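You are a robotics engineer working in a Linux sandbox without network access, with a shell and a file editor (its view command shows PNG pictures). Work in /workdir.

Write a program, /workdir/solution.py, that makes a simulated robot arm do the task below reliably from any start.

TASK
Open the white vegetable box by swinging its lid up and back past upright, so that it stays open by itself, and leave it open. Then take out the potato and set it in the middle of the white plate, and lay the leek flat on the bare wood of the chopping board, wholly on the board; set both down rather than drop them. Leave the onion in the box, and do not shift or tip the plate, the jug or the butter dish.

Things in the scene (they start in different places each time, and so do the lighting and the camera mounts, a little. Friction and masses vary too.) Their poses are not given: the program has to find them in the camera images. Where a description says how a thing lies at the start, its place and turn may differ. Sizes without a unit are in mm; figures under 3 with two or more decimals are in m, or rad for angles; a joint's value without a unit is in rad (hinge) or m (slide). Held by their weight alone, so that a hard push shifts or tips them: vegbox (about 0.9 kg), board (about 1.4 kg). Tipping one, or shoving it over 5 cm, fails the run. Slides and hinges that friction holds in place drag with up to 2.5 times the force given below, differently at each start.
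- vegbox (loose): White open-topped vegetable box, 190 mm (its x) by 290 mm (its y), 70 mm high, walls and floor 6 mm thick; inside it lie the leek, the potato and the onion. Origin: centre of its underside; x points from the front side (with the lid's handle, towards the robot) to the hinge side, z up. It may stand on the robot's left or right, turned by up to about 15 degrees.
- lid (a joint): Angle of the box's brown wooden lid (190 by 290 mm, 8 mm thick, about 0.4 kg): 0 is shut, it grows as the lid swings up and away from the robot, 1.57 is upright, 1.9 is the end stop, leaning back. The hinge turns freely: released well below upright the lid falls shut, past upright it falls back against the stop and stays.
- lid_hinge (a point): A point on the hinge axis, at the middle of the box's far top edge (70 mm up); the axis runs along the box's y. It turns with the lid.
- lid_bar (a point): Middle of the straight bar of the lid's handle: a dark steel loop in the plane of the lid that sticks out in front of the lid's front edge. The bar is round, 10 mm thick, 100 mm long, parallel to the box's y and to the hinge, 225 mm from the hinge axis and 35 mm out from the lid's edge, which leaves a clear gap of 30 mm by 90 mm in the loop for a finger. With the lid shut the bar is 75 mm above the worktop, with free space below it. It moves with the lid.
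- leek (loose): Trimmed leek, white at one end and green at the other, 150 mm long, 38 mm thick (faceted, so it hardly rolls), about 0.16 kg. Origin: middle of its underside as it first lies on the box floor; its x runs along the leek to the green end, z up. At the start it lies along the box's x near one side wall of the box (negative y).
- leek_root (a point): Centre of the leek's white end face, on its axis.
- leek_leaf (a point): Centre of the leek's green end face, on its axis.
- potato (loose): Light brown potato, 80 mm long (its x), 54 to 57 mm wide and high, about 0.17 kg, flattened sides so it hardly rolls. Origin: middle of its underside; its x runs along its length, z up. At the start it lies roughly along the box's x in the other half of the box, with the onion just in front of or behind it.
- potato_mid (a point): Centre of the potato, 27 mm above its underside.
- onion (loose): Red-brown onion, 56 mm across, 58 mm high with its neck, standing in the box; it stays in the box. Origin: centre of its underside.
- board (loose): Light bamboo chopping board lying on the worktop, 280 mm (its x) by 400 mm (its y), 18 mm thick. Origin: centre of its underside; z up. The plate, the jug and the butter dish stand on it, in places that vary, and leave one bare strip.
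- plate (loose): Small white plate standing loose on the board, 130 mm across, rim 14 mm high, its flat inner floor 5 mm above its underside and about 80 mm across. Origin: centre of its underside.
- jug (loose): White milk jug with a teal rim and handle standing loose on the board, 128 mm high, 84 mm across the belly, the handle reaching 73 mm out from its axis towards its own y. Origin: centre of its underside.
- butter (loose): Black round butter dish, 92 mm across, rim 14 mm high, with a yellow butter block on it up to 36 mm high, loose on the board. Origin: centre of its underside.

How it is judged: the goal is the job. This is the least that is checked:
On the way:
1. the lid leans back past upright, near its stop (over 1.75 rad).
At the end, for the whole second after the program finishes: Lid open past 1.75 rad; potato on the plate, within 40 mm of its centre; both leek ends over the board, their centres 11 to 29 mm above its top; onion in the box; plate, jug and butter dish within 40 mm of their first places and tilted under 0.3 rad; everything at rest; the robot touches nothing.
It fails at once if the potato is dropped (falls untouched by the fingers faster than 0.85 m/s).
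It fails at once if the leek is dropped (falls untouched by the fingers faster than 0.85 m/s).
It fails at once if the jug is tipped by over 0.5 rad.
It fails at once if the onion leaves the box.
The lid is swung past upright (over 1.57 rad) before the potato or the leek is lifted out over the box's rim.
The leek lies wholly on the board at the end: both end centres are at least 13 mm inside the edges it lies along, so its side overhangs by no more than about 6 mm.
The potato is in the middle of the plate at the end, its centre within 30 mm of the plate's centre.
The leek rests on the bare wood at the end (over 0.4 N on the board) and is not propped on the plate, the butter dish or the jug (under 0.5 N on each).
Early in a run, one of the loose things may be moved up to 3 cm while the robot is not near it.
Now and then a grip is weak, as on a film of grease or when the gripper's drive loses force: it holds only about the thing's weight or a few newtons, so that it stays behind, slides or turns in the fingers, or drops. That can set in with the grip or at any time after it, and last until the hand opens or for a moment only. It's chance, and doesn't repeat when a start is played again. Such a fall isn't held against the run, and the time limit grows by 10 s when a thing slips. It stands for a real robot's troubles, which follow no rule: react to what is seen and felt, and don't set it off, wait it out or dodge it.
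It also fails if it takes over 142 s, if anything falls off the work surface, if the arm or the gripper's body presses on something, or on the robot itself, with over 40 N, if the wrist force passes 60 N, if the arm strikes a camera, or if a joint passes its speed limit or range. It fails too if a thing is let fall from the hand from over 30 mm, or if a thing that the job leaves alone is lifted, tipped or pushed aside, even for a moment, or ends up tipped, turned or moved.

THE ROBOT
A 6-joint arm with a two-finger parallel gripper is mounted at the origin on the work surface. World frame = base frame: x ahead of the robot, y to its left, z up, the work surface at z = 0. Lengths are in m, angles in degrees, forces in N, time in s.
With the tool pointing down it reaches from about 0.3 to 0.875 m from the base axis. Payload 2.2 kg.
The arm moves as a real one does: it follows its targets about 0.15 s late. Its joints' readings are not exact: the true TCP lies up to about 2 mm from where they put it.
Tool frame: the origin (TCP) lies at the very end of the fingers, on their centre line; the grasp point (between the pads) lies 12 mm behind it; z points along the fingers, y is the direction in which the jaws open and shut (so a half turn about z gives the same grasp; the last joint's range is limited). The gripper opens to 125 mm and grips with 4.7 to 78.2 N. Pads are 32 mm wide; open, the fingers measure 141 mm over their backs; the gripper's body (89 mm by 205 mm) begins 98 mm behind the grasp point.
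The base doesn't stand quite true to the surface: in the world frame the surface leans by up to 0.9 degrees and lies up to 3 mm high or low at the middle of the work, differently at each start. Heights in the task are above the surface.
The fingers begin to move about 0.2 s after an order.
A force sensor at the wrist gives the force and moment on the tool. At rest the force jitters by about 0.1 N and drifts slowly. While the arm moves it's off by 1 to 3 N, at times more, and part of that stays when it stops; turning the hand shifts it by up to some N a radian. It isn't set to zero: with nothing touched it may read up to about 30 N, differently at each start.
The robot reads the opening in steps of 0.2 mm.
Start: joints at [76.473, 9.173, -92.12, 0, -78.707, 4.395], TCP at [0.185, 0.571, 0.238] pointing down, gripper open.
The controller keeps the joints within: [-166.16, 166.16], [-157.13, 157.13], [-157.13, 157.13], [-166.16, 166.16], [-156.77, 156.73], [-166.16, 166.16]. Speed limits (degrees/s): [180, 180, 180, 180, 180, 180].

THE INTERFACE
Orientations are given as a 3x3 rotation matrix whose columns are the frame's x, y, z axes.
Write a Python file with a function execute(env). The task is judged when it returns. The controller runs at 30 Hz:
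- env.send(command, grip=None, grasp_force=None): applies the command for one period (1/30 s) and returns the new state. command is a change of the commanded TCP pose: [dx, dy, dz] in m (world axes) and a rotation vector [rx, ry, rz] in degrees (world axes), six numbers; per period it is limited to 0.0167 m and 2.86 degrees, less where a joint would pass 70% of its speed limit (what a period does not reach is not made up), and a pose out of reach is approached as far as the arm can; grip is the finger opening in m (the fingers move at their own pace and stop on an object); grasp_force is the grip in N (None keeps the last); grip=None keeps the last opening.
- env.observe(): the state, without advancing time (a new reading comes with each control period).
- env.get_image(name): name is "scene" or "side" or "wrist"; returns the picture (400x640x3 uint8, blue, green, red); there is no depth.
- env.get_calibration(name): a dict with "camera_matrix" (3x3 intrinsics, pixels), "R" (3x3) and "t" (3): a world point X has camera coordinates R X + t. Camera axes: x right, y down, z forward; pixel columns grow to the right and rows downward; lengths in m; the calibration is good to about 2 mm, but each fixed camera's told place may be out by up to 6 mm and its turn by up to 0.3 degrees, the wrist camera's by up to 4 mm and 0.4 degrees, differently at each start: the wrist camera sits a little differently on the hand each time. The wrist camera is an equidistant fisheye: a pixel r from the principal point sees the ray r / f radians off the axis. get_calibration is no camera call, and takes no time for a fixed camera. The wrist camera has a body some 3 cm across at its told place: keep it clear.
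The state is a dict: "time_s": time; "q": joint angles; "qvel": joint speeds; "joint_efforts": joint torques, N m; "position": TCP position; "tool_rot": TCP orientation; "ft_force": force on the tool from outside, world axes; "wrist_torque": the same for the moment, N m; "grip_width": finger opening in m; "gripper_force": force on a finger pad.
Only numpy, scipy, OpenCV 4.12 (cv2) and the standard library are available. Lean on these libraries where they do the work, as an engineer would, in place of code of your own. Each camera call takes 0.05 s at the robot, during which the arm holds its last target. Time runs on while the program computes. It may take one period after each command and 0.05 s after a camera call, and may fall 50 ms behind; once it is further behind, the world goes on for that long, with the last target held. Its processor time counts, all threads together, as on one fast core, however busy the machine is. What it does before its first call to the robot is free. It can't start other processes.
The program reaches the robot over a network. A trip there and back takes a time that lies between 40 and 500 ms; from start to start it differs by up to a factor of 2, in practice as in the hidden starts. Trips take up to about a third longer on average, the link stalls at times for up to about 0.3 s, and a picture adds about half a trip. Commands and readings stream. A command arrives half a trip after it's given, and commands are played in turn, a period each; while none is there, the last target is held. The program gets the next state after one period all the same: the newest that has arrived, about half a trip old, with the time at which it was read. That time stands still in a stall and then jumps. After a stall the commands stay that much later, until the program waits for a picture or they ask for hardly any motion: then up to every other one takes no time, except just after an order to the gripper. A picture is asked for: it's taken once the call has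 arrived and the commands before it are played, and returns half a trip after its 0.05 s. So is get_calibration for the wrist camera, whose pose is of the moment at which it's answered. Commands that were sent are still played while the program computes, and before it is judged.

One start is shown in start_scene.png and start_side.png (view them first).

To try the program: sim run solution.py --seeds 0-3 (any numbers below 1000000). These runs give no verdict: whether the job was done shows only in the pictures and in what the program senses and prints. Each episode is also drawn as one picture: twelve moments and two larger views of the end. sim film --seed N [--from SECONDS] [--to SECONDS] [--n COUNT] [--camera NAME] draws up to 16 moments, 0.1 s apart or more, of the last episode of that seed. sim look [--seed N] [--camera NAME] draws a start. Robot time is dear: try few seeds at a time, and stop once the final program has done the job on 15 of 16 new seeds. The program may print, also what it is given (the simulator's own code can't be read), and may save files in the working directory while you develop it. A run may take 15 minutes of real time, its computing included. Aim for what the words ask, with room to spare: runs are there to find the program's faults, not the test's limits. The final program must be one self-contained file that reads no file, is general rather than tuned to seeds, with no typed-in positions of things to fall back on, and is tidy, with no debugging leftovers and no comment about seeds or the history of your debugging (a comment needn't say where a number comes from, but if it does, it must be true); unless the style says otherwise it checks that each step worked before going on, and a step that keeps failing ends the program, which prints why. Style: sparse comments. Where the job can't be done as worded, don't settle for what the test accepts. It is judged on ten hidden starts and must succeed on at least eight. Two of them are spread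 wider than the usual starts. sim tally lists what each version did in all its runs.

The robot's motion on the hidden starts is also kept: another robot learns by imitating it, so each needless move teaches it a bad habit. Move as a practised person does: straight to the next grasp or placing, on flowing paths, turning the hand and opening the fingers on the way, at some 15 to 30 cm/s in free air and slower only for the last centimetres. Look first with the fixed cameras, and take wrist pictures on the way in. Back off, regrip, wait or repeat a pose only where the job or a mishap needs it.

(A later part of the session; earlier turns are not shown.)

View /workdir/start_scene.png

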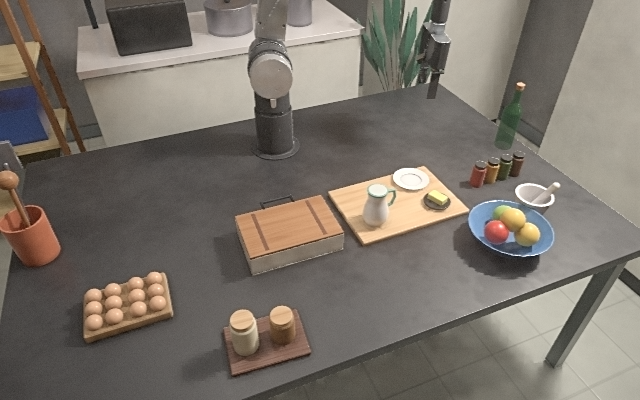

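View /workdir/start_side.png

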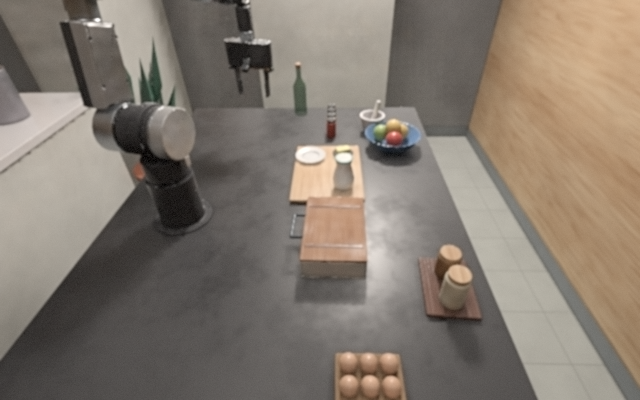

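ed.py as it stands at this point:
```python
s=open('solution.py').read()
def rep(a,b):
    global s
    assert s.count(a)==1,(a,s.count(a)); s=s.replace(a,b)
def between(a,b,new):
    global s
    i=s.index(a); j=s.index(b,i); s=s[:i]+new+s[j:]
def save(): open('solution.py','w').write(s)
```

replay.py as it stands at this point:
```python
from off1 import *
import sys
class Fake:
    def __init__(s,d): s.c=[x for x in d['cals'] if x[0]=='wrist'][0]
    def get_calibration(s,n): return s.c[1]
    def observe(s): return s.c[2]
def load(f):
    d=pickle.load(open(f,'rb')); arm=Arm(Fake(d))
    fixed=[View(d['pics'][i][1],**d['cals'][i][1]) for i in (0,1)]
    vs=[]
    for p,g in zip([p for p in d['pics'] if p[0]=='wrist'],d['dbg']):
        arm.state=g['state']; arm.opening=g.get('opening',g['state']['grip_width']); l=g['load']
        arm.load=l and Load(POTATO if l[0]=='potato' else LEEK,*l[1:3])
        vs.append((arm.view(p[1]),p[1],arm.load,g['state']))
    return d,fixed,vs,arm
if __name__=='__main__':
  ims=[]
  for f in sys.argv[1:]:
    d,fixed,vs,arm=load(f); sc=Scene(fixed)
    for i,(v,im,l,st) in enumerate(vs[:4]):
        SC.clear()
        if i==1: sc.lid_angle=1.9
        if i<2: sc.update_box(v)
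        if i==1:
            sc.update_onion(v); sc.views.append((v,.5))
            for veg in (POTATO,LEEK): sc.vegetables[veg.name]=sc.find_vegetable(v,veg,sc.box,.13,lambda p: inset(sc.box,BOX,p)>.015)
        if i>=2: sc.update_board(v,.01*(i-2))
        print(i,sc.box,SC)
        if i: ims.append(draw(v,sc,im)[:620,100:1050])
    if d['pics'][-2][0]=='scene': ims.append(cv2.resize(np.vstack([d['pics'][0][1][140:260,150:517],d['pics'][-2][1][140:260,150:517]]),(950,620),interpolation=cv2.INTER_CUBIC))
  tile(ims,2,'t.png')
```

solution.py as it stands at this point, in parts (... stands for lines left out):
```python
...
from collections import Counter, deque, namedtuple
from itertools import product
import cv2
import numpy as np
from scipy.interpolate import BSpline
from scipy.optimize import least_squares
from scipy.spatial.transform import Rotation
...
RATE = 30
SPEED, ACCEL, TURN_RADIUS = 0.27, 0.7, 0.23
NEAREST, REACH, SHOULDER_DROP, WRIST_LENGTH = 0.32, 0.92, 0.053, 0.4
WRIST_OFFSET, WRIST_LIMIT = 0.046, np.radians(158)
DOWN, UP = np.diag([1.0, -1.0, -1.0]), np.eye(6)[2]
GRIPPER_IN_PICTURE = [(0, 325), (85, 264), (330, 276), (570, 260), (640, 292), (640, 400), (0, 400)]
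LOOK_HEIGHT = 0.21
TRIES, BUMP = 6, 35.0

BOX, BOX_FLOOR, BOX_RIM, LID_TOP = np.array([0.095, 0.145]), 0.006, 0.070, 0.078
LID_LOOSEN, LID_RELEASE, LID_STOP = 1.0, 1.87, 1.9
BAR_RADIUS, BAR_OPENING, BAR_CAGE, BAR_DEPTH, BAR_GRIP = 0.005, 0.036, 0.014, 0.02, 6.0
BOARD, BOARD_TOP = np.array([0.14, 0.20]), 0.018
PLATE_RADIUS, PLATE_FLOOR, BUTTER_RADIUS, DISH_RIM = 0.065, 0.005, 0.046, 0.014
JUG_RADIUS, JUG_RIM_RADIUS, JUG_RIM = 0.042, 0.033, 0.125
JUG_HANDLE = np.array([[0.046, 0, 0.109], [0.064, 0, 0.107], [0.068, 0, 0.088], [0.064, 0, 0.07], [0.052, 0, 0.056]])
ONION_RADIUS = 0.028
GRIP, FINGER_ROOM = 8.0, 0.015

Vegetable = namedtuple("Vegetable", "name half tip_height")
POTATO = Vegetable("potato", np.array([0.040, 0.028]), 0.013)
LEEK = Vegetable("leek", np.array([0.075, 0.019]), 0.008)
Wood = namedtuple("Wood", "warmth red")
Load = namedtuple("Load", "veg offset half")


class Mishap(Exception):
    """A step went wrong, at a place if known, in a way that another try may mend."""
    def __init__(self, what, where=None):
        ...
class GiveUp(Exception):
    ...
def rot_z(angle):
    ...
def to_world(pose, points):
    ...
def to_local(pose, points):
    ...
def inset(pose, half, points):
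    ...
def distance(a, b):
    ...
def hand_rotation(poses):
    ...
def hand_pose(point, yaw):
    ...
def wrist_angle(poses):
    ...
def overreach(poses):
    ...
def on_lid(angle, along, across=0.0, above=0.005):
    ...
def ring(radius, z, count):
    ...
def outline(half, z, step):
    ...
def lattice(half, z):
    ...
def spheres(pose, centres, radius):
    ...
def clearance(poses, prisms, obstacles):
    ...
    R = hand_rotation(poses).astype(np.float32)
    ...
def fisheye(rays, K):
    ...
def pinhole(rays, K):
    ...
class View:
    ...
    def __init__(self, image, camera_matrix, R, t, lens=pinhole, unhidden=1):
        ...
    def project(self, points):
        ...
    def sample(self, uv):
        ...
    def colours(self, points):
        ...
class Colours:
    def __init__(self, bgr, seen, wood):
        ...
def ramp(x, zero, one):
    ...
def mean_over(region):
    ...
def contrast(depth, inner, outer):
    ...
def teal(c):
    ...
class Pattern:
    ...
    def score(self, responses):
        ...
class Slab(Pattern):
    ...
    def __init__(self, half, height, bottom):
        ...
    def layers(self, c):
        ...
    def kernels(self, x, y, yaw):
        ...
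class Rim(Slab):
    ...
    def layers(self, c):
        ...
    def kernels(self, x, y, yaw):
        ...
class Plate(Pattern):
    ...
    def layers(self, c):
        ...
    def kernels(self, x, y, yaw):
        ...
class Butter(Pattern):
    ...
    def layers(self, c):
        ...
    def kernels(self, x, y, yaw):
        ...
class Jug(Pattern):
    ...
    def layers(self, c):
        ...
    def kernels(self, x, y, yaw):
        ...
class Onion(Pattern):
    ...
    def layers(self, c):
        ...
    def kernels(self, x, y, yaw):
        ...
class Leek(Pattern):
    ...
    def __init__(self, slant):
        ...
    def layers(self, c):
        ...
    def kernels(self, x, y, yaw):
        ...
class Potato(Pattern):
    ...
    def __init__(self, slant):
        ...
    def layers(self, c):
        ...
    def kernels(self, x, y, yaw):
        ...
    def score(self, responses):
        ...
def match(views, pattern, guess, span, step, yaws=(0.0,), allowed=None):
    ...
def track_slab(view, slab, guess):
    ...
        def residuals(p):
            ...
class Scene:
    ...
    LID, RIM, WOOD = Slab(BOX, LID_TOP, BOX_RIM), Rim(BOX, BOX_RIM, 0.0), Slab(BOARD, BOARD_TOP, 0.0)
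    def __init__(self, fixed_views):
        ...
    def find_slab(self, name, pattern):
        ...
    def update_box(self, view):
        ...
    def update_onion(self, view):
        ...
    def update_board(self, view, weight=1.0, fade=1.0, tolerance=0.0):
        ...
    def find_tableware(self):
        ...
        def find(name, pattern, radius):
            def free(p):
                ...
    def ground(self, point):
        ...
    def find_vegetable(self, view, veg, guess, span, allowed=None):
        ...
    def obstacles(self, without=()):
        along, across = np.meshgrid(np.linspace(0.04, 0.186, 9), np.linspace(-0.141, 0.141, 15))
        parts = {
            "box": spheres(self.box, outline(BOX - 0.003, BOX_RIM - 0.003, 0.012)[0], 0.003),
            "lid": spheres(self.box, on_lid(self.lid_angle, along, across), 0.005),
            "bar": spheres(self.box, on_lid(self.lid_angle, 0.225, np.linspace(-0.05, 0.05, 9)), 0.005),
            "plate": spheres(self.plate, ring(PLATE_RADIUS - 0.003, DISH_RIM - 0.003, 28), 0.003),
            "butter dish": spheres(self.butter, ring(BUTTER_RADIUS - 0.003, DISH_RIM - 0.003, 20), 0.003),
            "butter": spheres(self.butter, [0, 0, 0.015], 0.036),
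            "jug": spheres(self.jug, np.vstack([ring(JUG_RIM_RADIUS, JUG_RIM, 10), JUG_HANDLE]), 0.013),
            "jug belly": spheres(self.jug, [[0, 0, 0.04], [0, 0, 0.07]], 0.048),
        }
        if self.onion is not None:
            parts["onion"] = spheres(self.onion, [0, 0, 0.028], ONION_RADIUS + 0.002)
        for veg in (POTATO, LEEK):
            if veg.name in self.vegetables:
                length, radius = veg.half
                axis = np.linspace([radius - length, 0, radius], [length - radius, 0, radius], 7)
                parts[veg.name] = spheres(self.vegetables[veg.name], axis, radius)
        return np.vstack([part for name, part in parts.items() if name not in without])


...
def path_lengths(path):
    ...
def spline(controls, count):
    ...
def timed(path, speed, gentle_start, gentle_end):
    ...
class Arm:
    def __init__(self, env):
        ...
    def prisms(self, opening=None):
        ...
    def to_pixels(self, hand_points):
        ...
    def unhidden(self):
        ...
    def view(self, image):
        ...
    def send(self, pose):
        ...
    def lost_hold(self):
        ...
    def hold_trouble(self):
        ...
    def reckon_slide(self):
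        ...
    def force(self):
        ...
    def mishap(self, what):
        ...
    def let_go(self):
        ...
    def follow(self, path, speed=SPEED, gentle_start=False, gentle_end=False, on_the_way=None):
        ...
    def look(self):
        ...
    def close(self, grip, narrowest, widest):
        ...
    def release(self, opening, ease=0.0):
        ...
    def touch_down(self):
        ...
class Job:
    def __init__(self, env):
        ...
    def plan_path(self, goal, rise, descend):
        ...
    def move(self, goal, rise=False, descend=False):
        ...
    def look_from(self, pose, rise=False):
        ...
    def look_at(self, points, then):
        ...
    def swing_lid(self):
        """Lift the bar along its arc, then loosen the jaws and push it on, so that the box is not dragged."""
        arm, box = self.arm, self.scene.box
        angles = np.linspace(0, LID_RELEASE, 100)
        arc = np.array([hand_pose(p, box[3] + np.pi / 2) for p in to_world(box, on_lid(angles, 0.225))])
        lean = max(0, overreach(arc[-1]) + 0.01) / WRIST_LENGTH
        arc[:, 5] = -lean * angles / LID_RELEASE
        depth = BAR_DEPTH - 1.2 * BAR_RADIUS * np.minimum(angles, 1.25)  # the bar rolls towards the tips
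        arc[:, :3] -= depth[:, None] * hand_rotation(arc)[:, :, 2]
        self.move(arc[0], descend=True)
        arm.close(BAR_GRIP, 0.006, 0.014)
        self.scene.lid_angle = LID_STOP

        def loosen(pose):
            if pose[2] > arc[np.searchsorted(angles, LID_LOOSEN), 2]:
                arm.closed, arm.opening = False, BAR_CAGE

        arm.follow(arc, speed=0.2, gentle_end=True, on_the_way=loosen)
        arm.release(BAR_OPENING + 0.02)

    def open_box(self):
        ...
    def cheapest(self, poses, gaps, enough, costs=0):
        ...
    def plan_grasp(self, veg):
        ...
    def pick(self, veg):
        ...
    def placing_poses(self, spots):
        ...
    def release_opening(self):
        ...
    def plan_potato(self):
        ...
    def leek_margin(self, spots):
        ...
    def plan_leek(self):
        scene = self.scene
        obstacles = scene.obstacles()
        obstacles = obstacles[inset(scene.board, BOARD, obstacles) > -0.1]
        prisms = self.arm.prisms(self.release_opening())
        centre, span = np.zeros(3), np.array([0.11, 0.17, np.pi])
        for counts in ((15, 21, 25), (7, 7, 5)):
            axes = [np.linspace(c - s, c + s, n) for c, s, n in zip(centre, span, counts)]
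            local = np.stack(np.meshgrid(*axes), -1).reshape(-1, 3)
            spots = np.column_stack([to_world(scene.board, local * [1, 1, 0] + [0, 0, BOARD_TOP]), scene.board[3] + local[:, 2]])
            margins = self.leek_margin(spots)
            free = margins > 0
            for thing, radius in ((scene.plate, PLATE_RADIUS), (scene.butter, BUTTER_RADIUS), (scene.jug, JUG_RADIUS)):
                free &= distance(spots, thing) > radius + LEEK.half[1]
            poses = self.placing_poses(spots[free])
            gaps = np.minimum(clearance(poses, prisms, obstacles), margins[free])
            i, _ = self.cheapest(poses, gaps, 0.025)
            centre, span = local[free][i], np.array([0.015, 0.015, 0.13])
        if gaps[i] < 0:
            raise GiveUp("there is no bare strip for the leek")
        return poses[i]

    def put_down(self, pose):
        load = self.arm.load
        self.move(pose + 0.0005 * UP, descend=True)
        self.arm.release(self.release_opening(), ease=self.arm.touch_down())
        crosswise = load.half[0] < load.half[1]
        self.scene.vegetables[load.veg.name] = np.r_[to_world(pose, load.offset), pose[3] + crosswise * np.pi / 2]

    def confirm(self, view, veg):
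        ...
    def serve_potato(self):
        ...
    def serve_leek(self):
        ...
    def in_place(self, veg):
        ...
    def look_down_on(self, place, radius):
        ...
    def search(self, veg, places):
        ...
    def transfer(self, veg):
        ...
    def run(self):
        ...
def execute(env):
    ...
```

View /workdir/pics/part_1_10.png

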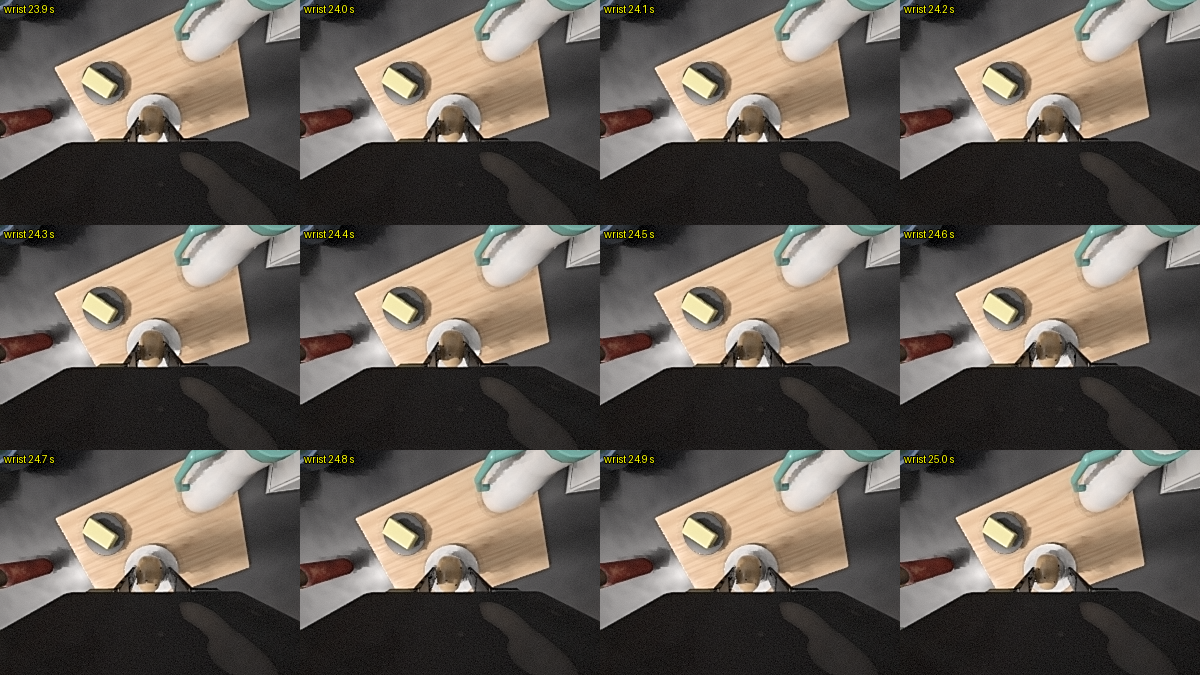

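```bash
cd /workdir; python3 - <<'E'
from ed import *
rep('''np.array([0.040, 0.028]), 0.013)''','''np.array([0.040, 0.028]), 0.0195)  # keeps the fingertips above the plate's rim''')
rep('np.array([0.075, 0.019]), 0.008)','np.array([0.075, 0.019]), 0.009)')
rep('0.005, 0.036, 0.014, 0.02, 6.0','0.005, 0.036, 0.014, 0.017, 6.0')
rep('1.2 * BAR_RADIUS * np.minimum(angles, 1.25)','0.8 * BAR_RADIUS * np.minimum(angles, 1.2)')
rep('[0, 0, 0.07]], 0.048)','[0, 0, 0.07]], JUG_RADIUS + 0.003)')
rep('JUG_HANDLE]), 0.013)','JUG_HANDLE]), 0.011)')
rep('if gaps[i] < 0:','if gaps[i] < -0.002:')
rep('ease=self.arm.touch_down())','ease=self.arm.touch_down() + 0.0015)')
rep('max(tick','max(tick') if 0 else None
save()
E
cat > inj.py <<'E'

_send=Arm.send; _I=dict(done=False,left=0)
_jinit=Job.__init__
def _ji(s,env):
    _jinit(s,env); _I['job']=s
    _I['mode']=MODES[int(abs(env.get_calibration('scene')['t'][0])*1e6)%len(MODES)]; print('INJECT',_I['mode'])
Job.__init__=_ji
def _send2(a,pose):
    sc=_I['job'].scene; who,where=_I['mode']; p=pose[:3]
    if not _I['done'] and a.closed and a.held_width:
        name=a.load.veg.name if a.load else 'lid'
        hit=dict(lid=p[2]>.16,box=p[2]>.1,table=inset(sc.box,BOX,p)<-.03,board=inset(sc.board,BOARD,p)>.0,low=inset(sc.board,BOARD,p)>0 and p[2]<.1)[where]
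        if name==who and hit: _I.update(done=True,left=5); print('%5.1f'%_now(),'INJECTED at',p)
    if _I['left']:
        _I['left']-=1; o,h=a.opening,a.held_width; a.closed=False; a.opening=h+.012; _send(a,pose); a.closed=True; a.opening=o
    else: _send(a,pose)
Arm.send=_send2
E
run(){ (cat solution.py rec.py; echo "MODES=$1"; cat inj.py) > dev_$3.py; sim run dev_$3.py --seeds $2 | sed 's/array//g;s/np.float64//g' > last_$3.txt; }
run "[('potato','board')]" 11 a; run "[('leek','table')]" 12 b; run "[('lid','lid')]" 13 c; cat last_a.txt last_b.txt last_c.txt | grep -v -e plan_potato -e "\['Slab"
```

```text
seed 11: stopped at 23.42 s: the force at the wrist passed 60 N (23.42 s, 0.25 s of it while the program computed)
  peaks (forces smoothed over 0.04 s; joint_speed as a share of its limit): {'wrist_N': 61.59, 'joint_speed': 0.37}
  printed:
    FILE /workdir/runs/r215431_17970.pkl
    INJECT ('potato', 'board')
      6.4 update_box (([ 0.4604, -0.3327, -0.0019, -0.2325]), 0.0, 'Slab 0.54')
      8.6 close (0.0098, ([1.2, 0.6, 1. ]), ([ 0.3339, -0.3028,  0.0561,  1.3383,  0.    ,  0.    ]))
     14.8 update_box (([ 0.4603, -0.3326, -0.0052, -0.2368]), 1.9, 'Rim 0.51')
     14.8 find_vegetable ('potato', ([ 0.4363, -0.2591,  0.0008,  2.9147]), 'd_guess 0.0773', 'Potato 0.68')
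     14.9 find_vegetable ('leek', ([ 0.4438, -0.4091,  0.0008,  6.0563]), 'd_guess 0.0783', 'Leek 0.86')
     17.3 close (0.0544, ([-0.3, -0.6,  1.1]), ([ 0.4363, -0.2591,  0.0203, -0.2269,  0.    ,  0.    ]))
     18.9 INJECTED at [0.4097 0.0135 0.1842]
    potato: it slipped out of the fingers
     21.7 find_vegetable ('potato', ([0.4322, 0.1559, 0.018 , 0.1571]), 'd_guess 0.0552', 'Potato 0.48')
     21.8 update_board (([ 0.487 ,  0.2168, -0.0109, -0.0736]), ([ 0.063, -0.106, -0.079,  0.084,  0.065,  0.108]), 95)
seed 11 drawn, picture: /workdir/pics/film_35_11.png
1 run
seed 12: stopped at 35.94 s: the force at the wrist passed 60 N (35.94 s, 0.42 s of it while the program computed)
  peaks (forces smoothed over 0.04 s; joint_speed as a share of its limit): {'wrist_N': 61.03, 'joint_speed': 0.43}
  printed:
    FILE /workdir/runs/r215462_18964.pkl
    INJECT ('leek', 'table')
      4.9 update_box (([ 0.5598,  0.1897,  0.0017, -0.1569]), 0.0, 'Slab 0.56')
      7.2 close (0.0098, ([-4.1,  0.1,  5.1]), ([0.4314, 0.21  , 0.0597, 1.4139, 0.    , 0.    ]))
     13.5 update_box (([ 0.565 ,  0.1867, -0.0002, -0.1631]), 1.9, 'Rim 0.41')
     13.5 find_vegetable ('potato', ([0.6145, 0.2287, 0.0058, 2.9147]), 'd_guess 0.0649', 'Potato 0.54')
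     13.6 find_vegetable ('leek', ([0.5575, 0.1012, 0.0058, 6.0563]), 'd_guess 0.0858', 'Leek 0.78')
     16.0 close (0.0554, ([-0.4,  0. ,  1.2]), ([ 0.6145,  0.2287,  0.0253, -0.2269, -0.06  ,  0.    ]))
     20.0 update_board (([ 0.4803, -0.2693,  0.0019, -0.0785]), ([ 0.07 , -0.103,  0.066,  0.113, -0.069,  0.118]), 85)
     23.4 touch_down ((0.0016), ([-1.5,  0.5,  4.2]), ([ 0.5553, -0.1628,  0.0434]), ([ 0.5553, -0.1623,  0.0418, -0.1984, -0.059 , -0.0016]))
     26.1 update_board (([ 0.4803, -0.2693,  0.0019, -0.0785]), ([ 0.068, -0.105,  0.066,  0.113, -0.069,  0.118]), 85)
     26.1 find_vegetable ('potato', ([ 0.5553, -0.1638,  0.0249,  2.9845]), 'd_guess 0.0015', 'Potato 0.70')
     26.1 find_vegetable ('leek', ([0.559 , 0.1042, 0.0058, 6.0912]), 'd_guess 0.0034', 'Leek 0.78')
     28.8 close (0.038, ([-0. , -0.2,  1.2]), ([ 0.5575,  0.1012,  0.0148, -0.2269,  0.    ,  0.    ]))
     28.8 plan_leek (([-0.0364,  0.007 ,  0.027 ]), ([ 0.4445, -0.2595,  0.0289, -0.2103,  0.    ,  0.    ]), 'gap 0.0259 edge 0.0267')
     29.9 INJECTED at [0.5287 0.0092 0.1489]
    leek: it slid down in the fingers
     33.7 find_vegetable ('leek', ([ 0.5242, -0.0472,  0.0009, -0.1047]), 'd_guess 0.0615', 'Leek 0.81')
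     33.8 update_board (([ 0.4803, -0.2693,  0.0019, -0.0785]), ([ 0.066, -0.108,  0.066,  0.113, -0.069,  0.118]), 80)
     33.8 find_vegetable ('potato', ([ 0.5568, -0.1623,  0.0249,  2.9147]), 'd_guess 0.0021', 'Potato 0.64')
seed 12 drawn, picture: /workdir/pics/film_36_12.png
1 run
seed 13: ran (34.41 s, 0.33 s of it while the program computed)
  peaks (forces smoothed over 0.04 s; joint_speed as a share of its limit): {'wrist_N': 12.46, 'joint_speed': 0.43}
  printed:
    FILE /workdir/runs/r215505_19759.pkl
    INJECT ('lid', 'lid')
      4.1 update_box (([ 0.5851,  0.2237,  0.0007, -0.1206]), 0.0, 'Slab 0.51')
      6.2 close (0.0098, ([ 1. , -1.3, -1.1]), ([0.4561, 0.2394, 0.0587, 1.4502, 0.    , 0.    ]))
      6.9 INJECTED at [0.4844 0.2359 0.1652]
     12.4 update_box (([ 0.5963,  0.2174,  0.0003, -0.1253]), 1.9, 'Rim 0.50')
     12.5 find_vegetable ('potato', ([ 0.6458,  0.2789,  0.0063, -0.1047]), 'd_guess 0.0789', 'Potato 0.71')
     12.5 find_vegetable ('leek', ([0.5963, 0.1364, 0.0063, 6.0912]), 'd_guess 0.0810', 'Leek 0.80')
     14.9 close (0.054, ([-0.7,  0. ,  1. ]), ([ 0.6458,  0.2789,  0.0258, -0.1047, -0.06  ,  0.    ]))
     18.4 update_board (([ 0.5633, -0.1719, -0.0023, -0.101 ]), ([ 0.071, -0.103,  0.061,  0.07 , -0.069,  0.109]), 105)
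     21.0 touch_down ((0.0016), ([ 2.1, -0.3,  3. ]), ([ 0.6317, -0.1095,  0.0406]), ([ 0.6313, -0.1089,  0.039 , -0.9712, -0.0588, -0.0008]))
     23.7 update_board (([ 0.5633, -0.1719, -0.0023, -0.101 ]), ([ 0.069, -0.106,  0.061,  0.07 , -0.069,  0.109]), 100)
     23.7 find_vegetable ('potato', ([ 0.6343, -0.1149,  0.0207,  2.1293]), 'd_guess 0.0067', 'Potato 0.65')
     23.7 find_vegetable ('leek', ([0.5918, 0.1379, 0.0063, 6.0912]), 'd_guess 0.0047', 'Leek 0.79')
     26.3 close (0.038, ([ 0.5, -0. ,  2.8]), ([ 0.5963,  0.1364,  0.0153, -0.192 ,  0.    ,  0.    ]))
     26.3 plan_leek (([-0.0471,  0.    ,  0.027 ]), ([ 0.5164, -0.1671,  0.0247, -0.6246,  0.    ,  0.    ]), 'gap 0.0179 edge 0.0184')
     29.6 touch_down ((0.0022), ([ 1.9, -0.7,  2.2]), ([ 0.5167, -0.1676,  0.0264]), ([ 0.5164, -0.1671,  0.0242, -0.6246,  0.    ,  0.    ]))
     31.9 find_vegetable ('leek', ([ 0.5134, -0.1686,  0.0157,  5.6549]), 'd_guess 0.0034', 'Leek 0.86')
    done: lid open, potato on the plate, leek on the board
seed 13 drawn, picture: /workdir/pics/film_37_13.png
1 run
```

View /workdir/pics/film_35_11.png

View /workdir/pics/film_36_12.png

```bash
cd /workdir; ls -t runs | head -4; sim film --seed 11 --from 19 --to 23.4 --n 12 --camera wrist;  sim film --seed 12 --from 30 --to 35.9 --n 12 --camera wrist
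```

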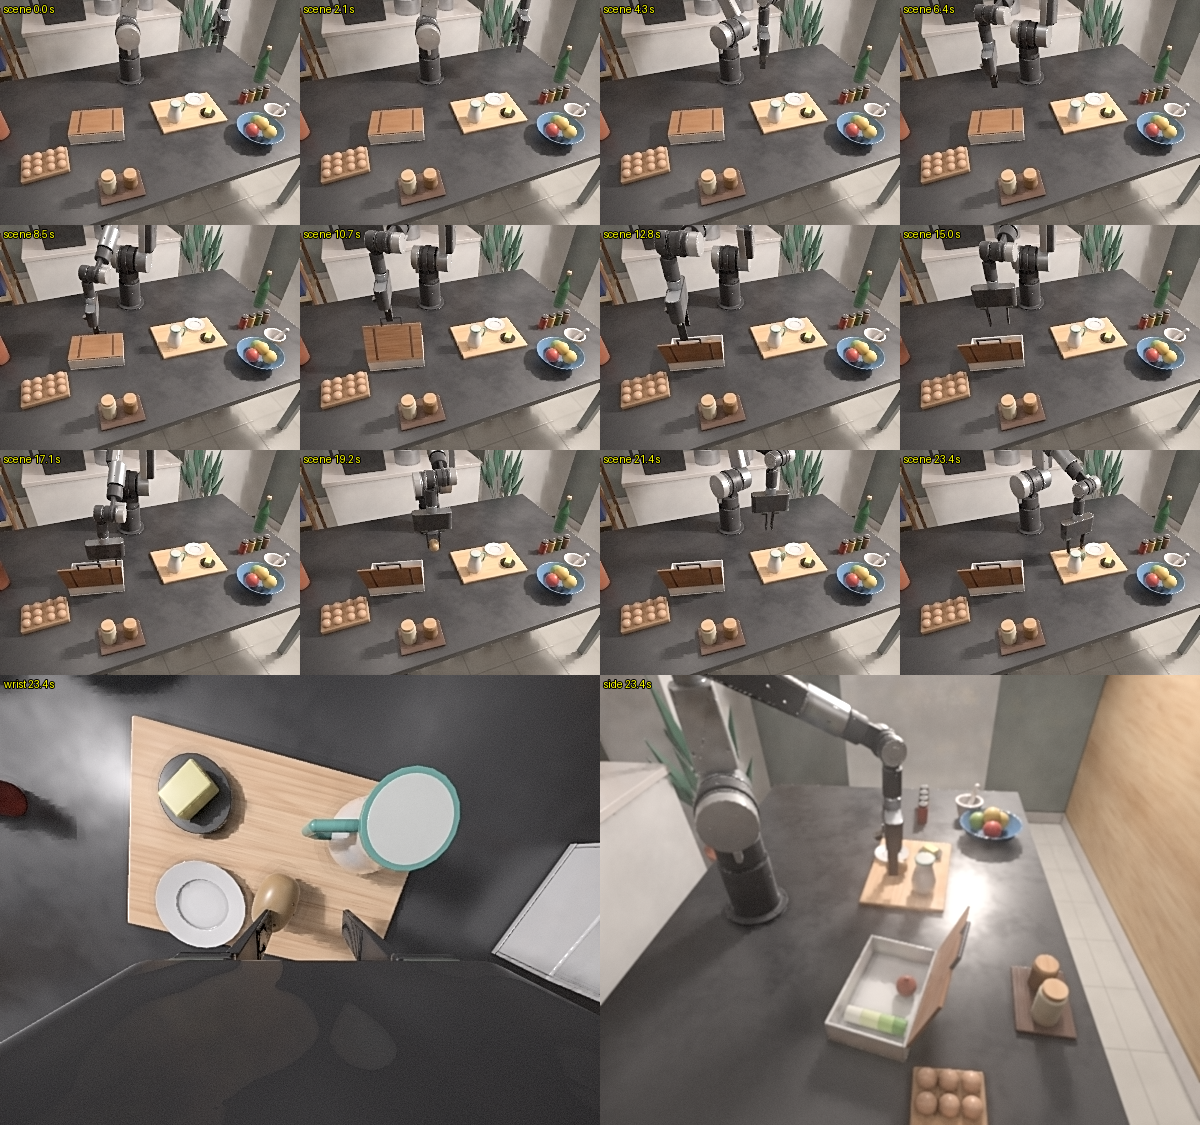

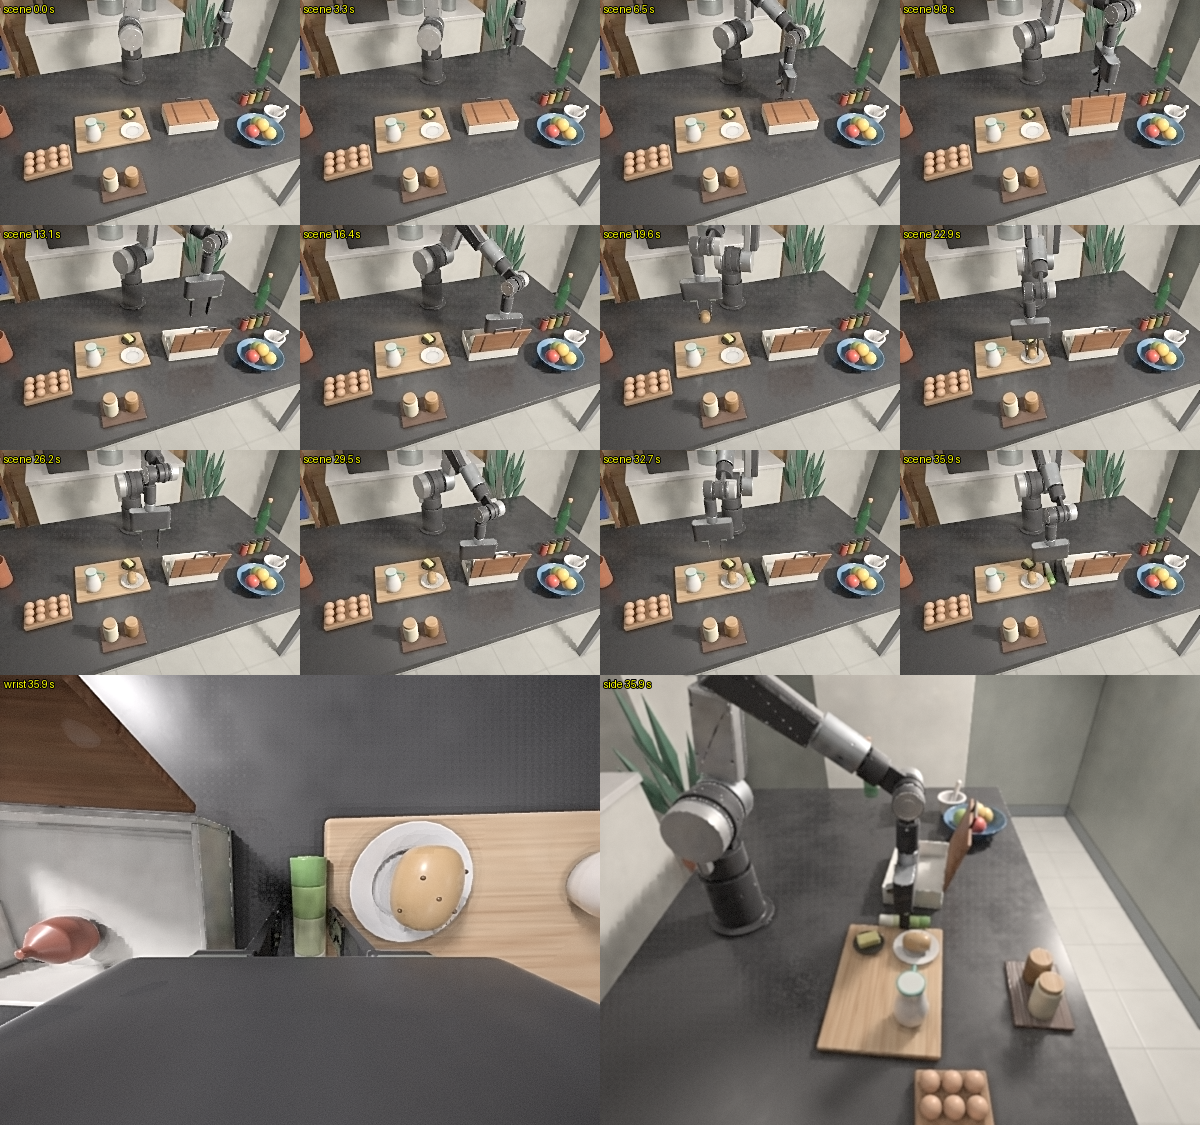

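```text
r215505_19759.pkl
r215462_18964.pkl
r215431_17970.pkl
r215306_13759.pkl
picture: /workdir/pics/part_2_11.png
picture: /workdir/pics/part_3_12.png
```

View /workdir/pics/part_2_11.png

```bash
cd /workdir; cat > o5.py <<'E'
from replay import *
d,fixed,vs,arm=load('runs/r215431_17970.pkl'); sc=Scene(fixed); sc.lid_angle=1.9
v,im,l,st=vs[-1]; sc.vegetables['potato']=sc.find_vegetable(v,POTATO,np.r_[v.eye[:2],0,0],.24); sc.update_board(v); print(sc.vegetables,sc.board,SC)
cv2.imwrite('t.png',draw(v,sc,im))
E
python3 o5.py
```

View /workdir/t.png

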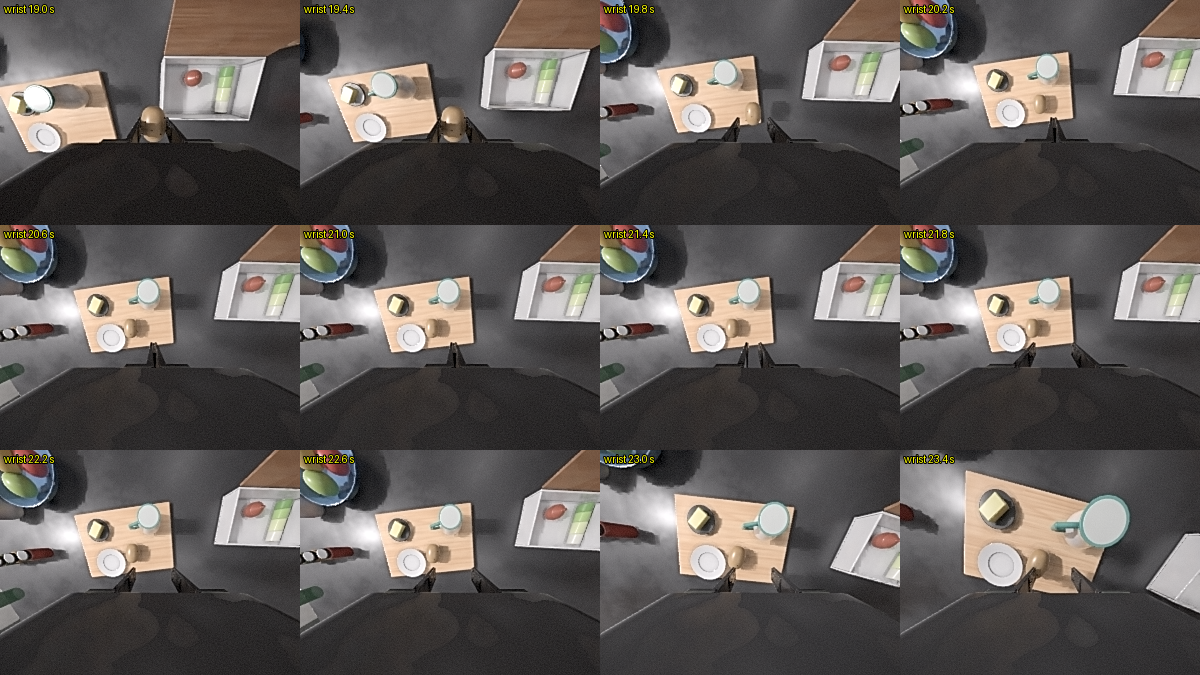

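```text
{'potato': array([0.4292, 0.1424, 0.018 , 0.3491])} [ 0.4864  0.2183 -0.0099 -0.0721] ['Slab 0.20', 'Slab 0.16', 'Plate 0.30', 'Plate 0.30', 'Butter 0.24', 'Butter 0.24', 'Jug 0.20', 'Jug 0.21', 'Potato 0.60', 'Potato 0.46', 'Slab 0.64', 'Plate 0.95', 'Plate 1.00', 'Butter 0.86', 'Butter 0.89', 'Jug 1.43', 'Jug 1.44']
```

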